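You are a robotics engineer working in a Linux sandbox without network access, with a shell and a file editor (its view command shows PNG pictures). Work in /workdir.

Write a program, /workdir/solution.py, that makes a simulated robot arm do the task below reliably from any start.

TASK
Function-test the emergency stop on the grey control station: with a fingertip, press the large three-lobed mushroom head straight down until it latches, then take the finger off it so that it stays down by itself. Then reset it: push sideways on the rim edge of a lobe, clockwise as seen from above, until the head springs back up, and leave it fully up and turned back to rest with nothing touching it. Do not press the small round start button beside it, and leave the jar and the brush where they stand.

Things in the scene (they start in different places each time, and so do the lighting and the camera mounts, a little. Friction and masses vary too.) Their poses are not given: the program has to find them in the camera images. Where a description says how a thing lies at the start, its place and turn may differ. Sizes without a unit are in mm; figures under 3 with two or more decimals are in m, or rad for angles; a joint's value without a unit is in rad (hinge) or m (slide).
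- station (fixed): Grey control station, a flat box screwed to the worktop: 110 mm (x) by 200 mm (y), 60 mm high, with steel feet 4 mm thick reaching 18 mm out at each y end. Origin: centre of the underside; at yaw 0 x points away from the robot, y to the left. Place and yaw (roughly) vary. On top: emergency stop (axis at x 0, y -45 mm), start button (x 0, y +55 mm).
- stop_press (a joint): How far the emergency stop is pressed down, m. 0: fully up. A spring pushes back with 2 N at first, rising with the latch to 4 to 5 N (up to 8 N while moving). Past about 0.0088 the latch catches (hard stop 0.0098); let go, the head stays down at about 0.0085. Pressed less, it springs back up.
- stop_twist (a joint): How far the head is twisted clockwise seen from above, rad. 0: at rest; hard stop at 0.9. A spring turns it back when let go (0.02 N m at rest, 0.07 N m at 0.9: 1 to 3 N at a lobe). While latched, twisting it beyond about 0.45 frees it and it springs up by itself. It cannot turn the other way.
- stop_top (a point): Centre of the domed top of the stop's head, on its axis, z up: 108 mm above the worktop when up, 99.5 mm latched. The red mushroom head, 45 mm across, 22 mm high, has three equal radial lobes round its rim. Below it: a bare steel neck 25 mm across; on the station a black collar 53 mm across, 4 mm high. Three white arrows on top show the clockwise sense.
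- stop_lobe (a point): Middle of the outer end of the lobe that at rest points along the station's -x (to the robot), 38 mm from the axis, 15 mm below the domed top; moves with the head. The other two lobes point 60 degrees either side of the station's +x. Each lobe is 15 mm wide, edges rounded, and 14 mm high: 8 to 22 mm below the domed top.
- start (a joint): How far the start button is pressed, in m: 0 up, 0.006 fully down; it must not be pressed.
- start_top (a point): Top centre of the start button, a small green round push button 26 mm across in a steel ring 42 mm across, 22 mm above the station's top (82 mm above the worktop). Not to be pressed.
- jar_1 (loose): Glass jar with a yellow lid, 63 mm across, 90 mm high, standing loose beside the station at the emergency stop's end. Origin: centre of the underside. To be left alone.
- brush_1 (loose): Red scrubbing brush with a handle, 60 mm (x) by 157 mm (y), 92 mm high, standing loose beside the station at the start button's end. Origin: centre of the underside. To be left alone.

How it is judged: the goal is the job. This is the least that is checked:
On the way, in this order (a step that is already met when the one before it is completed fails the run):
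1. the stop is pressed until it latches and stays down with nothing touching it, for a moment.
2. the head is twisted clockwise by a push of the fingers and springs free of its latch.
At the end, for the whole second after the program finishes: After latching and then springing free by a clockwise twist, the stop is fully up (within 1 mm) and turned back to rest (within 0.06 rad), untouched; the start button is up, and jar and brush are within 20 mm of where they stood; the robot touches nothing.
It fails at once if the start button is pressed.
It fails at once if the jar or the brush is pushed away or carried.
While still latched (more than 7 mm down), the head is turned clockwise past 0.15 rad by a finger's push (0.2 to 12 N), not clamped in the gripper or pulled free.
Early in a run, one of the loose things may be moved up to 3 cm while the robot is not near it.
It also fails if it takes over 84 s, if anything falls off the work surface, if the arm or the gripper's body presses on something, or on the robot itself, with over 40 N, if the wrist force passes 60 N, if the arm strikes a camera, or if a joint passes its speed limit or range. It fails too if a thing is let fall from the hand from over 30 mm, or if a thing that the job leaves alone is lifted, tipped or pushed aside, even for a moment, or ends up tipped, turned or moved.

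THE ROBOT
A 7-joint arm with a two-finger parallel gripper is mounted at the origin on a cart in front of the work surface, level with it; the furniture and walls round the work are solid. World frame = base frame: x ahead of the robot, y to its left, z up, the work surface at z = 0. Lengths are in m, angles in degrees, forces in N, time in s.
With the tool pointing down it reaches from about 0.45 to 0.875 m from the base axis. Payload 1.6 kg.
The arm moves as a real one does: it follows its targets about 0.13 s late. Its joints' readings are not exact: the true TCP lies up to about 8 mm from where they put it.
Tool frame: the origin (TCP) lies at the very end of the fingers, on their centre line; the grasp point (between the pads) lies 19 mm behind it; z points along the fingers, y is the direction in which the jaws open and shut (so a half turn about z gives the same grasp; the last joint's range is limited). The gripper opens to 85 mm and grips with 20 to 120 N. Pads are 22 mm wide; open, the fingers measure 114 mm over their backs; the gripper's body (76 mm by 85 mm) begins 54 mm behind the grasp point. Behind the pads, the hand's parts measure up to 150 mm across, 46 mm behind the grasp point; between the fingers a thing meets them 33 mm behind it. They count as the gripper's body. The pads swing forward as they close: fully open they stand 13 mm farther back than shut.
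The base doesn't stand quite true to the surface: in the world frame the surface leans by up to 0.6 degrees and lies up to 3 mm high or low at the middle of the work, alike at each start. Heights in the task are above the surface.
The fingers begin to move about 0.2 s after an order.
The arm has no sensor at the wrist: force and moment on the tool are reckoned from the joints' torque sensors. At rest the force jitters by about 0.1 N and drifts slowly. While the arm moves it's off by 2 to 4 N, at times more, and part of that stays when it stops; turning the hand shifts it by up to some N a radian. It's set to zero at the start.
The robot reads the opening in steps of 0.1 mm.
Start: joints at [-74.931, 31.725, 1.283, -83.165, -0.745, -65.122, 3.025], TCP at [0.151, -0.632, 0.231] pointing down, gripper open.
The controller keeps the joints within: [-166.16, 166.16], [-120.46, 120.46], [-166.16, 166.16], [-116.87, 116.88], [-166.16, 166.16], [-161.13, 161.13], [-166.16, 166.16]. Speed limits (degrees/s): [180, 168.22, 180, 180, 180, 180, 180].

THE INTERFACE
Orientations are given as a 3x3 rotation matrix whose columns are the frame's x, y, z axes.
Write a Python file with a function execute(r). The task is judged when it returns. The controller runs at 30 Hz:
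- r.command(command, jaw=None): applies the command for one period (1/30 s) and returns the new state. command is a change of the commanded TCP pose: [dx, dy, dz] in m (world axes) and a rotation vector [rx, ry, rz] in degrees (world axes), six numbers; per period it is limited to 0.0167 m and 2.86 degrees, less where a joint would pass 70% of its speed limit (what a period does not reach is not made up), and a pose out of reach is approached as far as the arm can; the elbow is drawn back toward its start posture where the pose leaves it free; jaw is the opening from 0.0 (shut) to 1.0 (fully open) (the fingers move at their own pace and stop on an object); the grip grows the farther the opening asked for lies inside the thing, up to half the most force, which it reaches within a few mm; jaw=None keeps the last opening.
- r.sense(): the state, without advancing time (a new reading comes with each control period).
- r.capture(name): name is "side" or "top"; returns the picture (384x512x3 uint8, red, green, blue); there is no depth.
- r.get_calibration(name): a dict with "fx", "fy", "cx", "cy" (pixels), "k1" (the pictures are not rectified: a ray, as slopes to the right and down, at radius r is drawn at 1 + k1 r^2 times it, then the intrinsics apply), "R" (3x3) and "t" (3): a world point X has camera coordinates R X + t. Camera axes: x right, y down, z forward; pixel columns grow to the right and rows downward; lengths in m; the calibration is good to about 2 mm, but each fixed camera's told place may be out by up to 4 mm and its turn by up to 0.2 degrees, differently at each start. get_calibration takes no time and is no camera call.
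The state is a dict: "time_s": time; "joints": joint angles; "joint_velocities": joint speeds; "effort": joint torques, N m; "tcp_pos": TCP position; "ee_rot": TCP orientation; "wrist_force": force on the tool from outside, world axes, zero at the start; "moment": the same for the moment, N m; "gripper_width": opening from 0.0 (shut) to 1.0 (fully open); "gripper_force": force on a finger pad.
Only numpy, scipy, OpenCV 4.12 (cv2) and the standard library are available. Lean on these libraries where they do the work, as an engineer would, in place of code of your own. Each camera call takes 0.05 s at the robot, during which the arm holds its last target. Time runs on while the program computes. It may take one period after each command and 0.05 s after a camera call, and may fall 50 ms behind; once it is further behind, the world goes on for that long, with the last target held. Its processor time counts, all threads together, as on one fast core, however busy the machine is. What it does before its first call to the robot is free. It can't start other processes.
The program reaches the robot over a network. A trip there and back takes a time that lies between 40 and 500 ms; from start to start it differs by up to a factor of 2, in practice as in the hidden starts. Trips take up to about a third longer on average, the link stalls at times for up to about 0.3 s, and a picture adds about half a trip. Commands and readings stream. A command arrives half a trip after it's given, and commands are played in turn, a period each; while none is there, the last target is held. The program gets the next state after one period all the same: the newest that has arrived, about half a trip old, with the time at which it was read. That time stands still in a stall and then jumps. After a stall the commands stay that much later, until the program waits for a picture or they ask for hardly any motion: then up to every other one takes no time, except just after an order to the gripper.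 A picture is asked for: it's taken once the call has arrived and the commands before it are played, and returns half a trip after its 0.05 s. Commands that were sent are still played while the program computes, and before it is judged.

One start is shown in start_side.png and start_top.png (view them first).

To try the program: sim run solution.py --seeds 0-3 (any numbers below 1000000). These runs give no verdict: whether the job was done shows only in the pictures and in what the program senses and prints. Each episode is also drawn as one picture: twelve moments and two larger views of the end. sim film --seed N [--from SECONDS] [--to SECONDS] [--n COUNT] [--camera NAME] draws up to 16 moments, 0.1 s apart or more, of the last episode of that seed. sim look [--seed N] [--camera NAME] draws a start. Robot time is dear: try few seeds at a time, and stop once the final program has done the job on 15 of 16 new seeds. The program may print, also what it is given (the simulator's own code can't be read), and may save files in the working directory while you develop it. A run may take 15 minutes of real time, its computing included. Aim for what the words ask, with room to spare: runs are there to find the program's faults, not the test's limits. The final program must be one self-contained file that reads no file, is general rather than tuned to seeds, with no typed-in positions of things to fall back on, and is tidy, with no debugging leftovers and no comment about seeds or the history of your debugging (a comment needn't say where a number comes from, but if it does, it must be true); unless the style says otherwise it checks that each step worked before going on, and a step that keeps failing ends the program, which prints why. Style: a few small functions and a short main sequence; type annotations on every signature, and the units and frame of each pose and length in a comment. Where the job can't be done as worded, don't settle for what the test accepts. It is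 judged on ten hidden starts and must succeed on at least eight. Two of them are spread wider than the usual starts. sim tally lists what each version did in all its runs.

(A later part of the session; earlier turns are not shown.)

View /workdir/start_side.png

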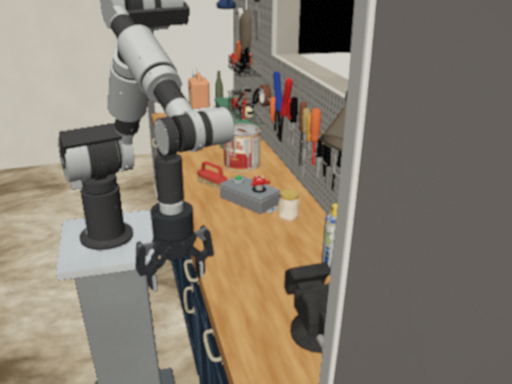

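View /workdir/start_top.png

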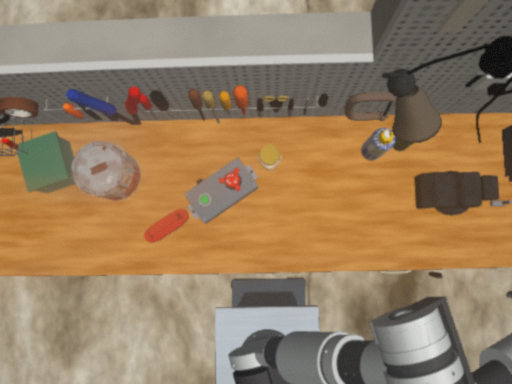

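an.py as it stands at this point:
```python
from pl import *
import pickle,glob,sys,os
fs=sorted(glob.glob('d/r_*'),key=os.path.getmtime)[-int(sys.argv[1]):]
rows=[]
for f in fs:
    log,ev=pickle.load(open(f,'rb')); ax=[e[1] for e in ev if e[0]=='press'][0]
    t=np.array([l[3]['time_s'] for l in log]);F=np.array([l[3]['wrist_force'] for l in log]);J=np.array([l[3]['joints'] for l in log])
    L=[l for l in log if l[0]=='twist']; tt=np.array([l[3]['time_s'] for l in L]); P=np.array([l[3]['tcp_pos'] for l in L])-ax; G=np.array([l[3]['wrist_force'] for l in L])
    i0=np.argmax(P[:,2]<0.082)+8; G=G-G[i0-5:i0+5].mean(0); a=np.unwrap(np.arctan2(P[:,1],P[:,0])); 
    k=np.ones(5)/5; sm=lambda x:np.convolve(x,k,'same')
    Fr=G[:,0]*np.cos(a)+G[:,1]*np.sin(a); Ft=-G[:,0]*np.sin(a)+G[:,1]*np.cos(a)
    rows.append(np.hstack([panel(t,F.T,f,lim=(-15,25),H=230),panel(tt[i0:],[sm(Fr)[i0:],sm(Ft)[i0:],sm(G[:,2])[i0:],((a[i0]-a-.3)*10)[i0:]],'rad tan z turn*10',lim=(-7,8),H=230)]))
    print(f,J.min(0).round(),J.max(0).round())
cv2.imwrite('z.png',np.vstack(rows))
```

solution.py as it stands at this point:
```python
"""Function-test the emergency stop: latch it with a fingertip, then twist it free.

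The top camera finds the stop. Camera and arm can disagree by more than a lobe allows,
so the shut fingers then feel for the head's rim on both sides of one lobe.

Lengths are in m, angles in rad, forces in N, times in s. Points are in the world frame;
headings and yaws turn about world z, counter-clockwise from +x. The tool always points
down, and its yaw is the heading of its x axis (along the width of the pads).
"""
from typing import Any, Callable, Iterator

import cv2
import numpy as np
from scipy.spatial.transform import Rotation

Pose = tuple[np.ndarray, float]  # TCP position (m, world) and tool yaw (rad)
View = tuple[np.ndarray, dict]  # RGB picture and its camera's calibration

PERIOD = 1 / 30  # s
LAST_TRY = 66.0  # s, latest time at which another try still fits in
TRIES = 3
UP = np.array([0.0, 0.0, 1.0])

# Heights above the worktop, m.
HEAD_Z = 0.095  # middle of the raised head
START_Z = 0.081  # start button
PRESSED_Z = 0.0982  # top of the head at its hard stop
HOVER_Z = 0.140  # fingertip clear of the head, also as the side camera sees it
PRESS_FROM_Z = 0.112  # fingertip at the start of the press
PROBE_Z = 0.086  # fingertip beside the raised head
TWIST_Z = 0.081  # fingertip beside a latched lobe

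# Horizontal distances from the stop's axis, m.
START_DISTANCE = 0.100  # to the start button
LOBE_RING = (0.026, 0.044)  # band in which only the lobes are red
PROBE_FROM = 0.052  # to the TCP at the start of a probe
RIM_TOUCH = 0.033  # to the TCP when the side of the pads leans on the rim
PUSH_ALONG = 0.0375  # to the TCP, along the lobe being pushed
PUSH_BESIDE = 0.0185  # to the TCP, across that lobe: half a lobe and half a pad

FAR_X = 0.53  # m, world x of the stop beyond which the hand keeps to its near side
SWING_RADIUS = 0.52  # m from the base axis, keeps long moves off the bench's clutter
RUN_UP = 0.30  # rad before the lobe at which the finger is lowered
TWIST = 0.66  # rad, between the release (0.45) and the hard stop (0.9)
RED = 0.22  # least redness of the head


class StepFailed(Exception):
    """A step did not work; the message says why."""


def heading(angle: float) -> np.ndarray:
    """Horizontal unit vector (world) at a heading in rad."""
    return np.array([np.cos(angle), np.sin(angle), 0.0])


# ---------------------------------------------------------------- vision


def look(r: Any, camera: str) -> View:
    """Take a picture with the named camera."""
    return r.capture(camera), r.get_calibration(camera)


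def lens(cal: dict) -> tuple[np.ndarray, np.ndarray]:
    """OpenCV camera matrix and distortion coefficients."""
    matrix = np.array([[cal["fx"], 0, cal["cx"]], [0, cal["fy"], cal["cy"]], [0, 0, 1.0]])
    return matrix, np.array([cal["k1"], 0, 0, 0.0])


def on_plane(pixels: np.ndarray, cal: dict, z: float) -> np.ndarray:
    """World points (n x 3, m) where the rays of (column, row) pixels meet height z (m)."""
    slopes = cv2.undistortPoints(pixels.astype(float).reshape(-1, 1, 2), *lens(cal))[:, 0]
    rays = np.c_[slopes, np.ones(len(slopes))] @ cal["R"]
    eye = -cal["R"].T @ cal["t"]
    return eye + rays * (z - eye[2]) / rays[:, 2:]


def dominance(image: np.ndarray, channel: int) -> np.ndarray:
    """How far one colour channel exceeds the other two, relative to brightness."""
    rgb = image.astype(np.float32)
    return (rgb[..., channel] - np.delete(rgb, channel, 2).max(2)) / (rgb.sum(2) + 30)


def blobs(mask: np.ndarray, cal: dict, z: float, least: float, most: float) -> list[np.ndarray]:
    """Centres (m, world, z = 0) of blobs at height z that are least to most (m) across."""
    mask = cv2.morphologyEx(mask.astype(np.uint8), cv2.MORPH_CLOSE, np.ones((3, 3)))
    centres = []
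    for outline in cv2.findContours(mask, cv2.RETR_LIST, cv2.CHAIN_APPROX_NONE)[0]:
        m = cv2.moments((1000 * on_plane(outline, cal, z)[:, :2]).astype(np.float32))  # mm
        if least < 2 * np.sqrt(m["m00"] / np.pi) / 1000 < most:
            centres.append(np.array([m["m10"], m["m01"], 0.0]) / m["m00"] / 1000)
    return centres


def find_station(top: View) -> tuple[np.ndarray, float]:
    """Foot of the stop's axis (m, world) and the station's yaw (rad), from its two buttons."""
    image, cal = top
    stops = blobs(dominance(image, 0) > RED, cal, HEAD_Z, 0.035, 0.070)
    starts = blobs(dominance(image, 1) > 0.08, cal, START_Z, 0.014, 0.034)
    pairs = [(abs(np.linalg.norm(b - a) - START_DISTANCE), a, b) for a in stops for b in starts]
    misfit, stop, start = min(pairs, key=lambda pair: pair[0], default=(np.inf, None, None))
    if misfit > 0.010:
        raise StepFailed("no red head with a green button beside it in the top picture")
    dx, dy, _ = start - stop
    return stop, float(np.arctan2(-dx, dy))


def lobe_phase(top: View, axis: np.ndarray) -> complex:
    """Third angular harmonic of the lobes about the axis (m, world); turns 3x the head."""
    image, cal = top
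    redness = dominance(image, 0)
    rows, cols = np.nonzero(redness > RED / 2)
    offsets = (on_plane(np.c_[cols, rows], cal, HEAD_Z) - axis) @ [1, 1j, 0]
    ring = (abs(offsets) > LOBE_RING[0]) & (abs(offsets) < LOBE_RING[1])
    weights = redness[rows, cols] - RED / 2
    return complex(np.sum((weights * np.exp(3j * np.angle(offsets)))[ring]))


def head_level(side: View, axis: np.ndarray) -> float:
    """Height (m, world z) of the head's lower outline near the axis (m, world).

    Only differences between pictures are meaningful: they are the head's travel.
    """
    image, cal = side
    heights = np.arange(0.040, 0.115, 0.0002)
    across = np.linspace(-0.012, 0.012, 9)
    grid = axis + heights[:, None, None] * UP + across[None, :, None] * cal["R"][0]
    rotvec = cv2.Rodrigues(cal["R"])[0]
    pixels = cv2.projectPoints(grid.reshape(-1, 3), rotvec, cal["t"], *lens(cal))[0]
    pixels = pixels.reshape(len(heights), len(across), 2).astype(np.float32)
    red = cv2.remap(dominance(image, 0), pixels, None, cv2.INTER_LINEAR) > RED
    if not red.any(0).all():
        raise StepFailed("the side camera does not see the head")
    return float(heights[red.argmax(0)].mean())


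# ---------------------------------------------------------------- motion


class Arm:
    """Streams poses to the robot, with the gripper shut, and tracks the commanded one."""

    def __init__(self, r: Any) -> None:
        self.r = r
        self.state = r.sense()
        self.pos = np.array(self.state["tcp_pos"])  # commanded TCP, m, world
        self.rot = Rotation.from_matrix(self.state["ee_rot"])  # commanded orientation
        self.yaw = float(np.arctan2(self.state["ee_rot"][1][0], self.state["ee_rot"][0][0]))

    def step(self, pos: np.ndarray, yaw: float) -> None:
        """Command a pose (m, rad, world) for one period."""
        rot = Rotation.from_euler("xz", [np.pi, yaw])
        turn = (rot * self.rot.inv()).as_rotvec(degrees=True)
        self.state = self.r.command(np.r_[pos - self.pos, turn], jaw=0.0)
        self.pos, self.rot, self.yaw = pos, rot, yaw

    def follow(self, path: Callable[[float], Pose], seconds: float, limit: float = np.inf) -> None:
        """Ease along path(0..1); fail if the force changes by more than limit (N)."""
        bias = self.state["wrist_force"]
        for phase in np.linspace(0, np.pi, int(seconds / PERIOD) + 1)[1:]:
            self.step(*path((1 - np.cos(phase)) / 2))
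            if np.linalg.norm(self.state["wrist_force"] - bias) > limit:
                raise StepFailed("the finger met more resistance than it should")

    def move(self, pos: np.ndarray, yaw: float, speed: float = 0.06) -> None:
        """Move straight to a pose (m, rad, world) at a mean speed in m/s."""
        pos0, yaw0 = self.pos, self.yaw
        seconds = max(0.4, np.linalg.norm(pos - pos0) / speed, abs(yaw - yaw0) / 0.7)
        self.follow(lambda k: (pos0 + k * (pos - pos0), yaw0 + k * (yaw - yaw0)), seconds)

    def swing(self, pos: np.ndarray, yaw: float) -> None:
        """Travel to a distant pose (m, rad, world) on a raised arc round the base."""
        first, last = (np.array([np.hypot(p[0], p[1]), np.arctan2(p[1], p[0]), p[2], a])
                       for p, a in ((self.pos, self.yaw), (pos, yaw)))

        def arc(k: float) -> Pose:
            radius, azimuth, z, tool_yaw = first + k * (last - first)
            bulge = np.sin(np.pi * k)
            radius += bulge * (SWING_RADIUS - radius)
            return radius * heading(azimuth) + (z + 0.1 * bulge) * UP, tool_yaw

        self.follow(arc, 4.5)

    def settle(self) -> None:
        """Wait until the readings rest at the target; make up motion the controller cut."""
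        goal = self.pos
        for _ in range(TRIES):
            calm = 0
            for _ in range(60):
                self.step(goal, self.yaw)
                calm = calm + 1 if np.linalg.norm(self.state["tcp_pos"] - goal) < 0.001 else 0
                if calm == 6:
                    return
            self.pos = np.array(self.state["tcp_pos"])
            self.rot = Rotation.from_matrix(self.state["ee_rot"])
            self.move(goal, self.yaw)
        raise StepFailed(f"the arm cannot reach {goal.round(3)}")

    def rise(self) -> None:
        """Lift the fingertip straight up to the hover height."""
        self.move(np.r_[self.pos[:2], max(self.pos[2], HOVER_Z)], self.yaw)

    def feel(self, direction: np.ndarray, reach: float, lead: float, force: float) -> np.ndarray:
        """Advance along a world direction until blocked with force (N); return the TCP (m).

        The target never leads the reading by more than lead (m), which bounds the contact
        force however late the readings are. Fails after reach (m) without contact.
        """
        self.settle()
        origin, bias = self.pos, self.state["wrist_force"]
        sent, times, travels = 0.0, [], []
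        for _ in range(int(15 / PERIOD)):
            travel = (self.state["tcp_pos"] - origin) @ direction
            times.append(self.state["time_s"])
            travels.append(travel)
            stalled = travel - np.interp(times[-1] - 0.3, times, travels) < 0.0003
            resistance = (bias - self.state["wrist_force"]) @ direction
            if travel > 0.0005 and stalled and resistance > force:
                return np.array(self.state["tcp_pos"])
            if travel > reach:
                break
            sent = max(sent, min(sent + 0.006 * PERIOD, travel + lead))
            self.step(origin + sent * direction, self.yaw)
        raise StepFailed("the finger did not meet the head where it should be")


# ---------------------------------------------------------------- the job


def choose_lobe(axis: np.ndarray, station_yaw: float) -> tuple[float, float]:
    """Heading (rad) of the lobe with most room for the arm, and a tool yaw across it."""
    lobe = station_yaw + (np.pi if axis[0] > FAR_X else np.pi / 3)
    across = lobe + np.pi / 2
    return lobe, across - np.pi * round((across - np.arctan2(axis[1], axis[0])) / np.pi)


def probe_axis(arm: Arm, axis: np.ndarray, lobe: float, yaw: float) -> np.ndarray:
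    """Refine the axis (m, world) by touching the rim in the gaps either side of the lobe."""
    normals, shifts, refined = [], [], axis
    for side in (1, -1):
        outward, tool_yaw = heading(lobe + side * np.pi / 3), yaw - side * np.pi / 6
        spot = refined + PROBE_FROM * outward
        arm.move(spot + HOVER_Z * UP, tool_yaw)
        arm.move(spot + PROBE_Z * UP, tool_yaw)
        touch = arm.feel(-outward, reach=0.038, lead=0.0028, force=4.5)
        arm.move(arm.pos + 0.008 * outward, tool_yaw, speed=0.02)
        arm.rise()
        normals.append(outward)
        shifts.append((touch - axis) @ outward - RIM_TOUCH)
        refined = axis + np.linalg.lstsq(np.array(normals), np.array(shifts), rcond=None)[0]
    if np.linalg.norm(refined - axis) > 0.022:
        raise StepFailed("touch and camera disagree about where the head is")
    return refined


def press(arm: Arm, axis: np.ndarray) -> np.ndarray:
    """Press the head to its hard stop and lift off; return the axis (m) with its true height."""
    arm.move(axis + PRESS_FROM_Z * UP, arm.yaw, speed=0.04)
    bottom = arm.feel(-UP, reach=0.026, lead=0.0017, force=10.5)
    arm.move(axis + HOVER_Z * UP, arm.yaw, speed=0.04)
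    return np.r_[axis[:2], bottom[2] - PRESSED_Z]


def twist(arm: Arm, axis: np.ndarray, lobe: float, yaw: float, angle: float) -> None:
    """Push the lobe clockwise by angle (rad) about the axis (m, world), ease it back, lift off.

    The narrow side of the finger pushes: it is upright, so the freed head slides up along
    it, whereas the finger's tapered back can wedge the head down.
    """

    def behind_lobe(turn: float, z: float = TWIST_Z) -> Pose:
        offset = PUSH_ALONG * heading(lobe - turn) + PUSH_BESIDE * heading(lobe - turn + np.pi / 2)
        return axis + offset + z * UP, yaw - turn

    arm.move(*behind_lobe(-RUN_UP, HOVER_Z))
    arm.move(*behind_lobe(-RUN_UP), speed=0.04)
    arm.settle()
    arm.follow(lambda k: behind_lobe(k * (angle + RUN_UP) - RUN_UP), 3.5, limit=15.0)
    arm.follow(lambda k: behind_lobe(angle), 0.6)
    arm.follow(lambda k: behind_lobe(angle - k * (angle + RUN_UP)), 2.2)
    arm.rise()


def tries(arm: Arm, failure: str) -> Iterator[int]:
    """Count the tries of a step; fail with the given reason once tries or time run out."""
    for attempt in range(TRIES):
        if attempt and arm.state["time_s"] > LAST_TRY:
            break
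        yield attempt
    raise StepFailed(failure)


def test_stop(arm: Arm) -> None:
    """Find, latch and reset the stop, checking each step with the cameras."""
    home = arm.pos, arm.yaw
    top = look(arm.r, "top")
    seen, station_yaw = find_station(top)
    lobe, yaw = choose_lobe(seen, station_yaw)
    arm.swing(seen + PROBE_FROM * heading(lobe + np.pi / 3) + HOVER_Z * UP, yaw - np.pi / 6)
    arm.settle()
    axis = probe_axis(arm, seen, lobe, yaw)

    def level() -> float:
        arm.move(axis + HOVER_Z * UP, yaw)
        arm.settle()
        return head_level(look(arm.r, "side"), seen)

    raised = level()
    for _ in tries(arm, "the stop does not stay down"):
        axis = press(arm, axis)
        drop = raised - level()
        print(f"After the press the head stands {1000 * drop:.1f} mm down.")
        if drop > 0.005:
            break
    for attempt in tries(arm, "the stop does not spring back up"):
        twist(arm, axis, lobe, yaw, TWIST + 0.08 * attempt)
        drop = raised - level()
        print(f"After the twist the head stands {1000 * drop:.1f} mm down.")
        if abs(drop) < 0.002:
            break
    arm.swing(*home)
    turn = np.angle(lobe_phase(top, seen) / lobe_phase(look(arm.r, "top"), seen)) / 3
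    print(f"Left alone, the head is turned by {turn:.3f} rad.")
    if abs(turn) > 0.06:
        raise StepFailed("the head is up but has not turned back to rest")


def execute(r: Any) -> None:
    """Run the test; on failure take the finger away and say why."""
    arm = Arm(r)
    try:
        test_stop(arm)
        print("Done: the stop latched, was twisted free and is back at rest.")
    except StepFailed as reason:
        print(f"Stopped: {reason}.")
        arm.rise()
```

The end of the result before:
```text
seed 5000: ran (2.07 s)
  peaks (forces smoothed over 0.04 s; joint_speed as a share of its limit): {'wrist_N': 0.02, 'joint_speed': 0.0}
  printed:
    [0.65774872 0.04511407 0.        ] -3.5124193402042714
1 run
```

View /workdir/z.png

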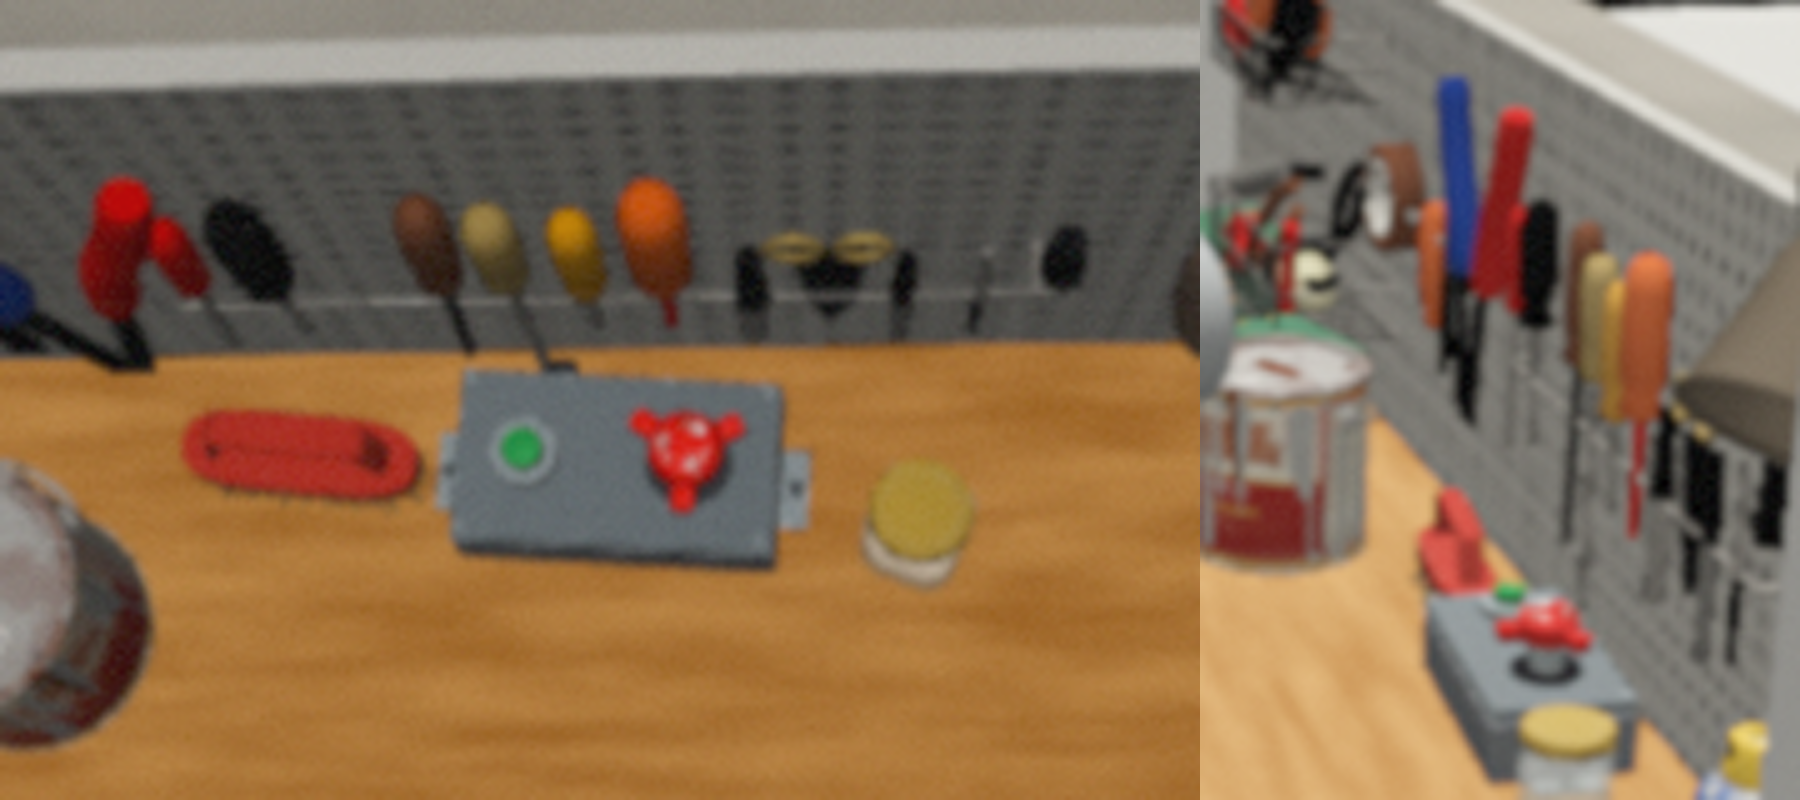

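```bash
cd /workdir; for s in $(seq 6000 6199); do f=$(sim look --seed $s --camera top | awk '{print $2}'); mv $f d/w_$s.png; done
python3 - <<'E'
import pickle,glob,cv2,numpy as np,solution as S
np.set_printoptions(precision=3,suppress=True)
d=pickle.load(open('d/far.pkl','rb'))
def tri(a,b):
    A=np.zeros((3,3));B=np.zeros(3)
    for n,p in(('top',(110+a[0]/5-.4,60+a[1]/5-.4)),('side',(230+(b[0]-1200)/5-.4,60+b[1]/5-.4))):
        c=d[n][1];o=-c['R'].T@c['t'];v=S.on_plane(np.array([p]),c,0)[0]-o;v/=np.linalg.norm(v);M=np.eye(3)-np.outer(v,v);A+=M;B+=M@o
    return np.linalg.solve(A,B)
print('orange top',tri((648,205),(1648,272)),'orange low',tri((665,280),(1640,405)),'tip',tri((672,325),(1633,535)),'red top',tri((125,200),(1517,118)),'red low',tri((112,300),(1495,290)),'head',tri((686,450),(1548,622)))
ref,cal=d['top']; sift=cv2.SIFT_create(); k0,d0=sift.detectAndCompute(ref,None); out=[]
for f in sorted(glob.glob('d/w_*')+glob.glob('d/t_*')):
    im=np.ascontiguousarray(cv2.imread(f)[...,::-1]); k,dd=sift.detectAndCompute(im,None)
    m=cv2.BFMatcher(crossCheck=True).match(dd,d0); m=[x for x in m if 80<k0[x.trainIdx].pt[1]<260]
    H=cv2.estimateAffinePartial2D(np.float32([k[x.queryIdx].pt for x in m]),np.float32([k0[x.trainIdx].pt for x in m]))[0]
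    try: c,y=S.find_station((cv2.warpAffine(im,H,(512,384)),cal))
    except S.StepFailed: print('FAIL',f); continue
    out.append((int(f[4:-4]),c[0],c[1],np.hypot(*c[:2]),np.degrees(y)))
o=np.array(out); print(len(o),np.percentile(o,[0,5,50,95,100],axis=0))
for k in (1,2,3,4): i=np.argsort(o[:,k]); print(k); print(o[np.r_[i[:4],i[-6:]]])
E
```

```text
orange top [0.718 0.049 0.344] orange low [0.714 0.046 0.251] tip [0.717 0.049 0.154] red top [0.708 0.291 0.395] red low [0.711 0.343 0.246] head [0.657 0.045 0.096]
279 [[ 100.       0.406   -0.258    0.447  -43.052]
 [ 113.9      0.455   -0.196    0.469  -34.414]
 [6059.       0.521   -0.037    0.53    -0.344]
 [6185.1      0.622    0.089    0.625   34.56 ]
 [6199.       0.65     0.165    0.652   55.564]]
1
[[ 166.       0.406   -0.236    0.469  -35.179]
 [6161.       0.415   -0.203    0.462  -37.026]
 [6163.       0.42    -0.227    0.477  -25.593]
 [6088.       0.441    0.073    0.447  -39.124]
 [6123.       0.636   -0.08     0.641   -1.51 ]
 [6193.       0.637   -0.061    0.64    -2.422]
 [6097.       0.638    0.008    0.638   18.137]
 [6010.       0.639   -0.029    0.64     1.336]
 [6127.       0.644   -0.026    0.644   -1.148]
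 [6044.       0.65     0.046    0.652   22.097]]
2
[[6075.       0.446   -0.258    0.515  -36.824]
 [ 164.       0.474   -0.257    0.539  -28.084]
 [ 168.       0.478   -0.249    0.539    8.817]
 [ 166.       0.406   -0.236    0.469  -35.179]
 [6128.       0.524    0.143    0.543   41.901]
 [ 172.       0.441    0.143    0.464   16.438]
 [ 124.       0.474    0.144    0.495   22.617]
 [6036.       0.495    0.156    0.519   21.19 ]
 [6041.       0.459    0.158    0.485   11.325]
 [6022.       0.542    0.165    0.566   44.156]]
3
[[6088.       0.441    0.073    0.447  -39.124]
 [6024.       0.46    -0.011    0.46   -18.057]
 [6020.       0.458   -0.053    0.461  -39.87 ]
 [6161.       0.415   -0.203    0.462  -37.026]
 [6193.       0.637   -0.061    0.64    -2.422]
 [6010.       0.639   -0.029    0.64     1.336]
 [6191.       0.636   -0.074    0.64     8.459]
 [6123.       0.636   -0.08     0.641   -1.51 ]
 [6127.       0.644   -0.026    0.644   -1.148]
 [6044.       0.65     0.046    0.652   22.097]]
4
[[ 121.       0.47    -0.002    0.47   -43.052]
 [6169.       0.453   -0.102    0.464  -42.068]
 [ 120.       0.466   -0.094    0.475  -42.034]
 [6020.       0.458   -0.053    0.461  -39.87 ]
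 [ 174.       0.577    0.107    0.587   41.742]
 [6159.       0.573    0.019    0.573   41.884]
 [6128.       0.524    0.143    0.543   41.901]
 [6022.       0.542    0.165    0.566   44.156]
 [ 157.       0.546   -0.067    0.55    46.38 ]
 [6018.       0.567    0.028    0.567   55.564]]
refused: no start without overlap in 40 draws; the last: station (station_c3) and brush_1 (brush_1_c0) overlap by 4.0 mm
mv: missing destination file operand after 'd/w_6137.png'
Try 'mv --help' for more information.
```

```bash
cd /workdir; python3 - <<'E'
s=open('solution.py').read()
def rep(a,b):
    global s
    assert s.count(a)==1,a
    s=s.replace(a,b)
rep('''The tool always points
down, and its yaw is the heading of its x axis (along the width of the pads).
''','''The tool points down,
and its yaw is the heading of its x axis (along the width of the pads). Near the back wall
it also leans, about world y, so that the wrist stands back from the tools hanging there.
''')
rep('''FAR_X = 0.53  # m, world x of the stop beyond which the hand keeps to its near side
''','''TIP_HALF = 0.008  # m, from the TCP to the edge of the shut fingertips
FAR_X = 0.53  # m, world x of the stop beyond which the hand keeps to its near side
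LEAN_AT_X = ((0.57, 0.67), (0.0, 0.44))  # world x of the stop (m) against the tool's lean (rad)
''')
rep('''self.state["ee_rot"][0][0]))
''','''self.state["ee_rot"][0][0]))
        self.lean = 0.0  # rad, wrist toward world -x
''')
rep('from_euler("xz", [np.pi, yaw])','from_euler("xzy", [np.pi, yaw, -self.lean])')
rep('''    def swing(self, pos: np.ndarray, yaw: float) -> None:
        """Travel to a distant pose (m, rad, world) on a raised arc round the base."""
        first, last = (np.array([np.hypot(p[0], p[1]), np.arctan2(p[1], p[0]), p[2], a])
                       for p, a in ((self.pos, self.yaw), (pos, yaw)))
''','''    def swing(self, pos: np.ndarray, yaw: float, lean: float) -> None:
        """Travel to a distant pose (m, rad, world) and lean (rad) on an arc round the base."""
        first, last = (np.array([np.hypot(p[0], p[1]), np.arctan2(p[1], p[0]), p[2], *angles])
                       for p, *angles in ((self.pos, self.yaw, self.lean), (pos, yaw, lean)))
''')
rep("radius, azimuth, z, tool_yaw = first","radius, azimuth, z, tool_yaw, self.lean = first")
rep('''    return np.r_[axis[:2], bottom[2] - PRESSED_Z]''','''    contact_z = bottom[2] - TIP_HALF * np.sin(arm.lean)  # a leaning tip presses with its edge
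    return np.r_[axis[:2], contact_z - PRESSED_Z]''')
rep('''wedge the head down.
    """

''','''wedge the head down.
    """
    centre = axis + TIP_HALF * np.sin(arm.lean) * (heading(0) - UP)  # allows for the lean

''')
rep("return axis + offset + z * UP","return centre + offset + z * UP")
rep('''    arm.swing(seen + PROBE_FROM * heading(lobe + np.pi / 3) + HOVER_Z * UP, yaw - np.pi / 6)
''','''    beside = seen + PROBE_FROM * heading(lobe + np.pi / 3) + HOVER_Z * UP
    arm.swing(beside, yaw - np.pi / 6, lean=float(np.interp(seen[0], *LEAN_AT_X)))
''')
rep("arm.swing(*home)","arm.swing(*home, lean=0.0)")
open('solution.py','w').write(s)
E
cat solution.py shim.py > dev.py; sim run dev.py --seeds 5000,6044,6123,6088 | grep -v -e head_level -e lobe_phase; python3 an.py 4
```

View /workdir/z.png

```text
seed 5000: ran (48.68 s, 0.07 s of it while the program computed)
  peaks (forces smoothed over 0.04 s; joint_speed as a share of its limit): {'wrist_N': 19.29, 'joint_speed': 0.19}
  printed:
    find_station 0 (array([0.6577, 0.0451, 0.    ]), np.float64(-3.5))
    probe_axis 21.8 [ 0.4 -6.1  0. ]
    press 29.8 0.0
    After the press the head stands 9.1 mm down.
    twist 40.7 
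    After the twist the head stands 0.0 mm down.
    Left alone, the head is turned by -0.001 rad.
    Done: the stop latched, was twisted free and is back at rest.
seed 6044: ran (47.14 s, 0.06 s of it while the program computed)
  peaks (forces smoothed over 0.04 s; joint_speed as a share of its limit): {'wrist_N': 19.7, 'joint_speed': 0.21}
  printed:
    find_station 0 (array([0.6467, 0.0511, 0.    ]), np.float64(21.8))
    probe_axis 20.7 [ 4.9 -6.6  0. ]
    press 28.1 0.2
    After the press the head stands 8.9 mm down.
    twist 38.9 
    After the twist the head stands 0.0 mm down.
    Left alone, the head is turned by -0.000 rad.
    Done: the stop latched, was twisted free and is back at rest.
seed 6123: ran (54.31 s, 0.07 s of it while the program computed)
  peaks (forces smoothed over 0.04 s; joint_speed as a share of its limit): {'wrist_N': 19.04, 'joint_speed': 0.23}
  printed:
    find_station 0 (array([ 0.6276, -0.07  ,  0.    ]), np.float64(-1.5))
    probe_axis 24.6 [  7.6 -10.7   0. ]
    press 34.2 -0.5
    After the press the head stands 10.2 mm down.
    twist 45.5 
    After the twist the head stands 0.0 mm down.
    Left alone, the head is turned by -0.001 rad.
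    Done: the stop latched, was twisted free and is back at rest.
seed 6088: ran (48.48 s, 0.06 s of it while the program computed)
  peaks (forces smoothed over 0.04 s; joint_speed as a share of its limit): {'wrist_N': 28.16, 'joint_speed': 0.34}
  printed:
    find_station 0 (array([0.438 , 0.0806, 0.    ]), np.float64(-39.4))
    probe_axis 21.6 [ 0.5 -8.2  0. ]
    press 29.6 0.2
    After the press the head stands 9.4 mm down.
    twist 40.5 
    After the twist the head stands 0.1 mm down.
    Left alone, the head is turned by 0.001 rad.
    Done: the stop latched, was twisted free and is back at rest.
seed 5000 drawn, picture: /workdir/pics/film_31_5000.png
seed 6044 drawn, picture: /workdir/pics/film_31_6044.png
seed 6088 drawn, picture: /workdir/pics/film_31_6088.png
seed 6123 drawn, picture: /workdir/pics/film_31_6123.png
4 run
d/r_0.6467_0.0511.pkl [ -75.   11.  -17. -114.  -12.  -66.   -1.] [ 19.  37.   5. -82.  25. -16. 101.]
d/r_0.6577_0.0451.pkl [ -75.    9.  -30. -115.  -14.  -68. -108.] [ 21.  38.  17. -78.  28. -12.   3.]
d/r_0.4380_0.0806.pkl [ -75.   15.  -32. -117.   -2.  -66.   -2.] [ 35.  39.   6. -81.  30. -35. 117.]
d/r_0.6276_-0.0700.pkl [ -75.   13.  -14. -112.   -6.  -65.    3.] [  5.  36.   7. -83.  23. -23. 108.]
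```

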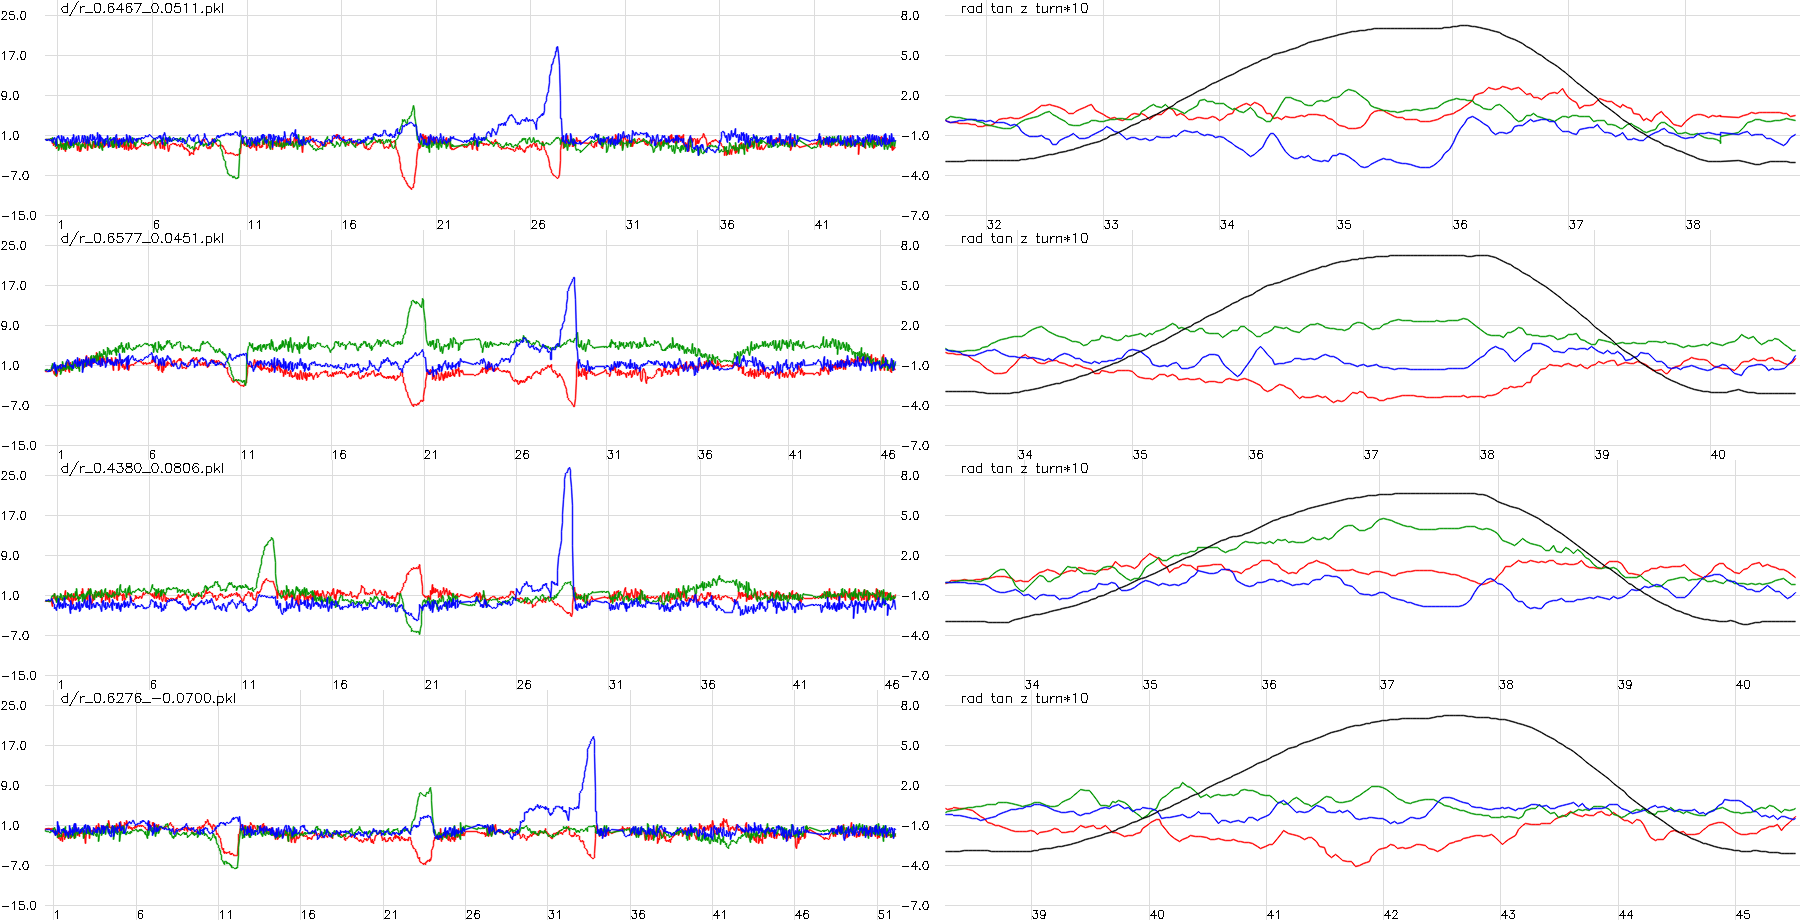

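```bash
cd /workdir; sim run solution.py --seeds 7000-7007 | grep -v drawn | sed 's/(forces smoothed.*limit)//'
```

```text
seed 7000: ran (55.72 s)
  peaks : {'wrist_N': 21.58, 'joint_speed': 0.29}
  printed:
    After the press the head stands 8.8 mm down.
    After the twist the head stands 0.0 mm down.
    Left alone, the head is turned by 0.000 rad.
    Done: the stop latched, was twisted free and is back at rest.
seed 7001: ran (48.63 s)
  peaks : {'wrist_N': 23.35, 'joint_speed': 0.28}
  printed:
    After the press the head stands 8.7 mm down.
    After the twist the head stands -0.0 mm down.
    Left alone, the head is turned by -0.001 rad.
    Done: the stop latched, was twisted free and is back at rest.
seed 7002: ran (49.49 s)
  peaks : {'wrist_N': 21.62, 'joint_speed': 0.29}
  printed:
    After the press the head stands 8.9 mm down.
    After the twist the head stands 0.0 mm down.
    Left alone, the head is turned by 0.000 rad.
    Done: the stop latched, was twisted free and is back at rest.
seed 7003: ran (48.14 s)
  peaks : {'wrist_N': 23.86, 'joint_speed': 0.29}
  printed:
    After the press the head stands 8.8 mm down.
    After the twist the head stands -0.0 mm down.
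    Left alone, the head is turned by 0.001 rad.
    Done: the stop latched, was twisted free and is back at rest.
seed 7004: ran (50.98 s)
  peaks : {'wrist_N': 19.71, 'joint_speed': 0.24}
  printed:
    After the press the head stands 9.1 mm down.
    After the twist the head stands 0.0 mm down.
    Left alone, the head is turned by -0.000 rad.
    Done: the stop latched, was twisted free and is back at rest.
seed 7005: ran (56.38 s)
  peaks : {'wrist_N': 21.67, 'joint_speed': 0.32}
  printed:
    After the press the head stands 9.2 mm down.
    After the twist the head stands -0.0 mm down.
    Left alone, the head is turned by 0.000 rad.
    Done: the stop latched, was twisted free and is back at rest.
seed 7006: ran (52.12 s)
  peaks : {'wrist_N': 22.82, 'joint_speed': 0.3}
  printed:
    After the press the head stands 9.1 mm down.
    After the twist the head stands -0.0 mm down.
    Left alone, the head is turned by 0.000 rad.
    Done: the stop latched, was twisted free and is back at rest.
seed 7007: ran (53.62 s)
  peaks : {'wrist_N': 20.67, 'joint_speed': 0.25}
  printed:
    After the press the head stands 9.9 mm down.
    After the twist the head stands 0.0 mm down.
    Left alone, the head is turned by 0.001 rad.
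    Done: the stop latched, was twisted free and is back at rest.
8 run
```

```bash
cd /workdir; sim run solution.py --seeds 7008-7015 | grep -v drawn | sed 's/(forces smoothed.*limit)//'; sim tally solution.py
python3 - <<'E'
import cv2,glob,numpy as np,os
rows=[]
for s in range(7000,7016):
    f=glob.glob('pics/film_*_%d.png'%s)[0]; end=cv2.imread(f)[675:1125,:600]; end=cv2.resize(end,(512,384),interpolation=cv2.INTER_AREA)
    p=os.popen('sim look --seed %d --camera top'%s).read().split()[-1]; st=cv2.imread(p)
    rows.append(np.hstack([st[110:270,130:400],end[110:270,130:400]]))
cv2.imwrite('z.png',np.vstack([np.hstack(rows[i:i+4]) for i in range(0,16,4)]))
E
```

View /workdir/z.png

```text
seed 7008: ran (55.38 s)
  peaks : {'wrist_N': 19.6, 'joint_speed': 0.25}
  printed:
    After the press the head stands 9.1 mm down.
    After the twist the head stands -0.0 mm down.
    Left alone, the head is turned by -0.000 rad.
    Done: the stop latched, was twisted free and is back at rest.
seed 7009: ran (52.49 s)
  peaks : {'wrist_N': 20.91, 'joint_speed': 0.25}
  printed:
    After the press the head stands 9.1 mm down.
    After the twist the head stands 0.1 mm down.
    Left alone, the head is turned by -0.001 rad.
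    Done: the stop latched, was twisted free and is back at rest.
seed 7010: ran (47.01 s)
  peaks : {'wrist_N': 19.91, 'joint_speed': 0.23}
  printed:
    After the press the head stands 9.0 mm down.
    After the twist the head stands -0.0 mm down.
    Left alone, the head is turned by -0.002 rad.
    Done: the stop latched, was twisted free and is back at rest.
seed 7011: ran (47.41 s)
  peaks : {'wrist_N': 20.6, 'joint_speed': 0.23}
  printed:
    After the press the head stands 9.6 mm down.
    After the twist the head stands 0.0 mm down.
    Left alone, the head is turned by -0.000 rad.
    Done: the stop latched, was twisted free and is back at rest.
seed 7012: ran (49.95 s)
  peaks : {'wrist_N': 20.4, 'joint_speed': 0.31}
  printed:
    After the press the head stands 9.1 mm down.
    After the twist the head stands 0.0 mm down.
    Left alone, the head is turned by 0.000 rad.
    Done: the stop latched, was twisted free and is back at rest.
seed 7013: ran (48.2 s)
  peaks : {'wrist_N': 20.39, 'joint_speed': 0.25}
  printed:
    After the press the head stands 8.7 mm down.
    After the twist the head stands -0.1 mm down.
    Left alone, the head is turned by 0.001 rad.
    Done: the stop latched, was twisted free and is back at rest.
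seed 7014: ran (49.57 s)
  peaks : {'wrist_N': 23.36, 'joint_speed': 0.33}
  printed:
    After the press the head stands 9.5 mm down.
    After the twist the head stands 0.1 mm down.
    Left alone, the head is turned by -0.001 rad.
    Done: the stop latched, was twisted free and is back at rest.
seed 7015: ran (49.31 s)
  peaks : {'wrist_N': 27.2, 'joint_speed': 0.34}
  printed:
    After the press the head stands 9.1 mm down.
    After the twist the head stands 0.0 mm down.
    Left alone, the head is turned by -0.000 rad.
    Done: the stop latched, was twisted free and is back at rest.
8 run
version 1, grab.py: 4 runs, on seeds 0-3; peak wrist force 0 N, highest fall 0 mm, largest shift of a thing to be left alone 0 mm
version 2, e1.py: 2 runs, on seeds 0-1; peak wrist force 45 N, highest fall 0 mm, largest shift of a thing to be left alone 0 mm
version 3, dev.py: 3 runs, on seeds 1-3; peak wrist force 20 N, highest fall 0 mm, largest shift of a thing to be left alone 0 mm
version 4, e2.py: 1 runs, on seeds 2; peak wrist force 20 N, highest fall 0 mm, largest shift of a thing to be left alone 0 mm
version 5, e3.py: 1 runs, on seeds 3; peak wrist force 26 N, highest fall 0 mm, largest shift of a thing to be left alone 0 mm
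version 6, e2.py: 2 runs, on seeds 2,4; peak wrist force 20 N, highest fall 0 mm, largest shift of a thing to be left alone 0 mm
version 7, dev.py: 5 runs, on seeds 164-166,174-175; peak wrist force 26 N, highest fall 0 mm, largest shift of a thing to be left alone 0 mm
version 8, solution.py: 8 runs, on seeds 5000-5007; peak wrist force 40 N, highest fall 0 mm, largest shift of a thing to be left alone 0 mm
version 9, g2.py: 1 runs, on seeds 5000; peak wrist force 0 N, highest fall 0 mm, largest shift of a thing to be left alone 0 mm
version 10, dev.py: 4 runs, on seeds 5000,6044,6088,6123; peak wrist force 28 N, highest fall 0 mm, largest shift of a thing to be left alone 0 mm
version 11, solution.py as it stands: 16 runs, on seeds 7000-7015; peak wrist force 27 N, highest fall 0 mm, largest shift of a thing to be left alone 0 mm
```

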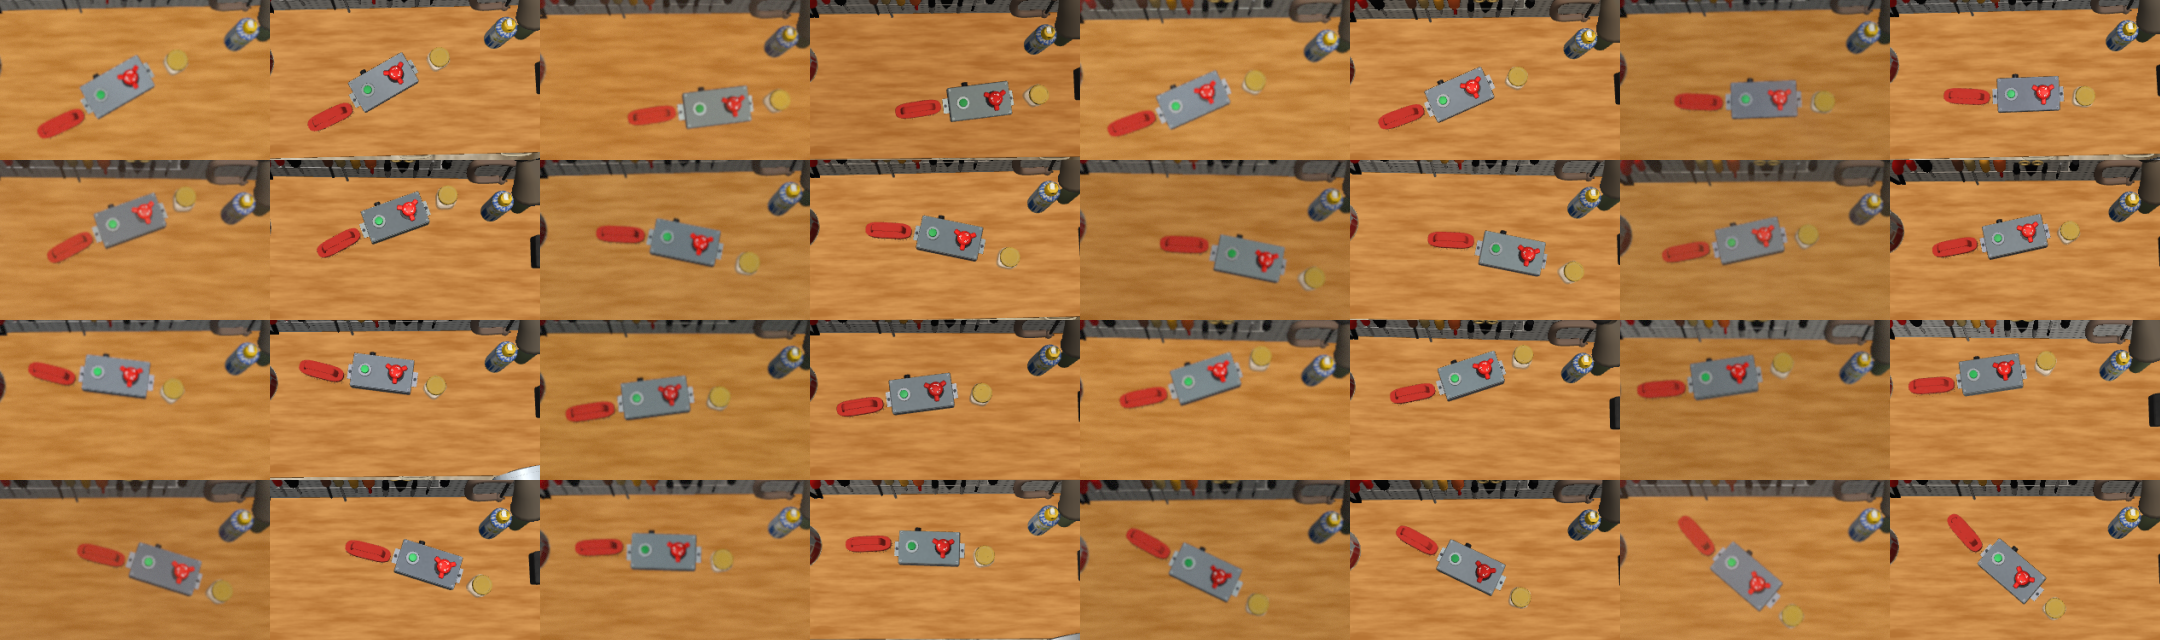

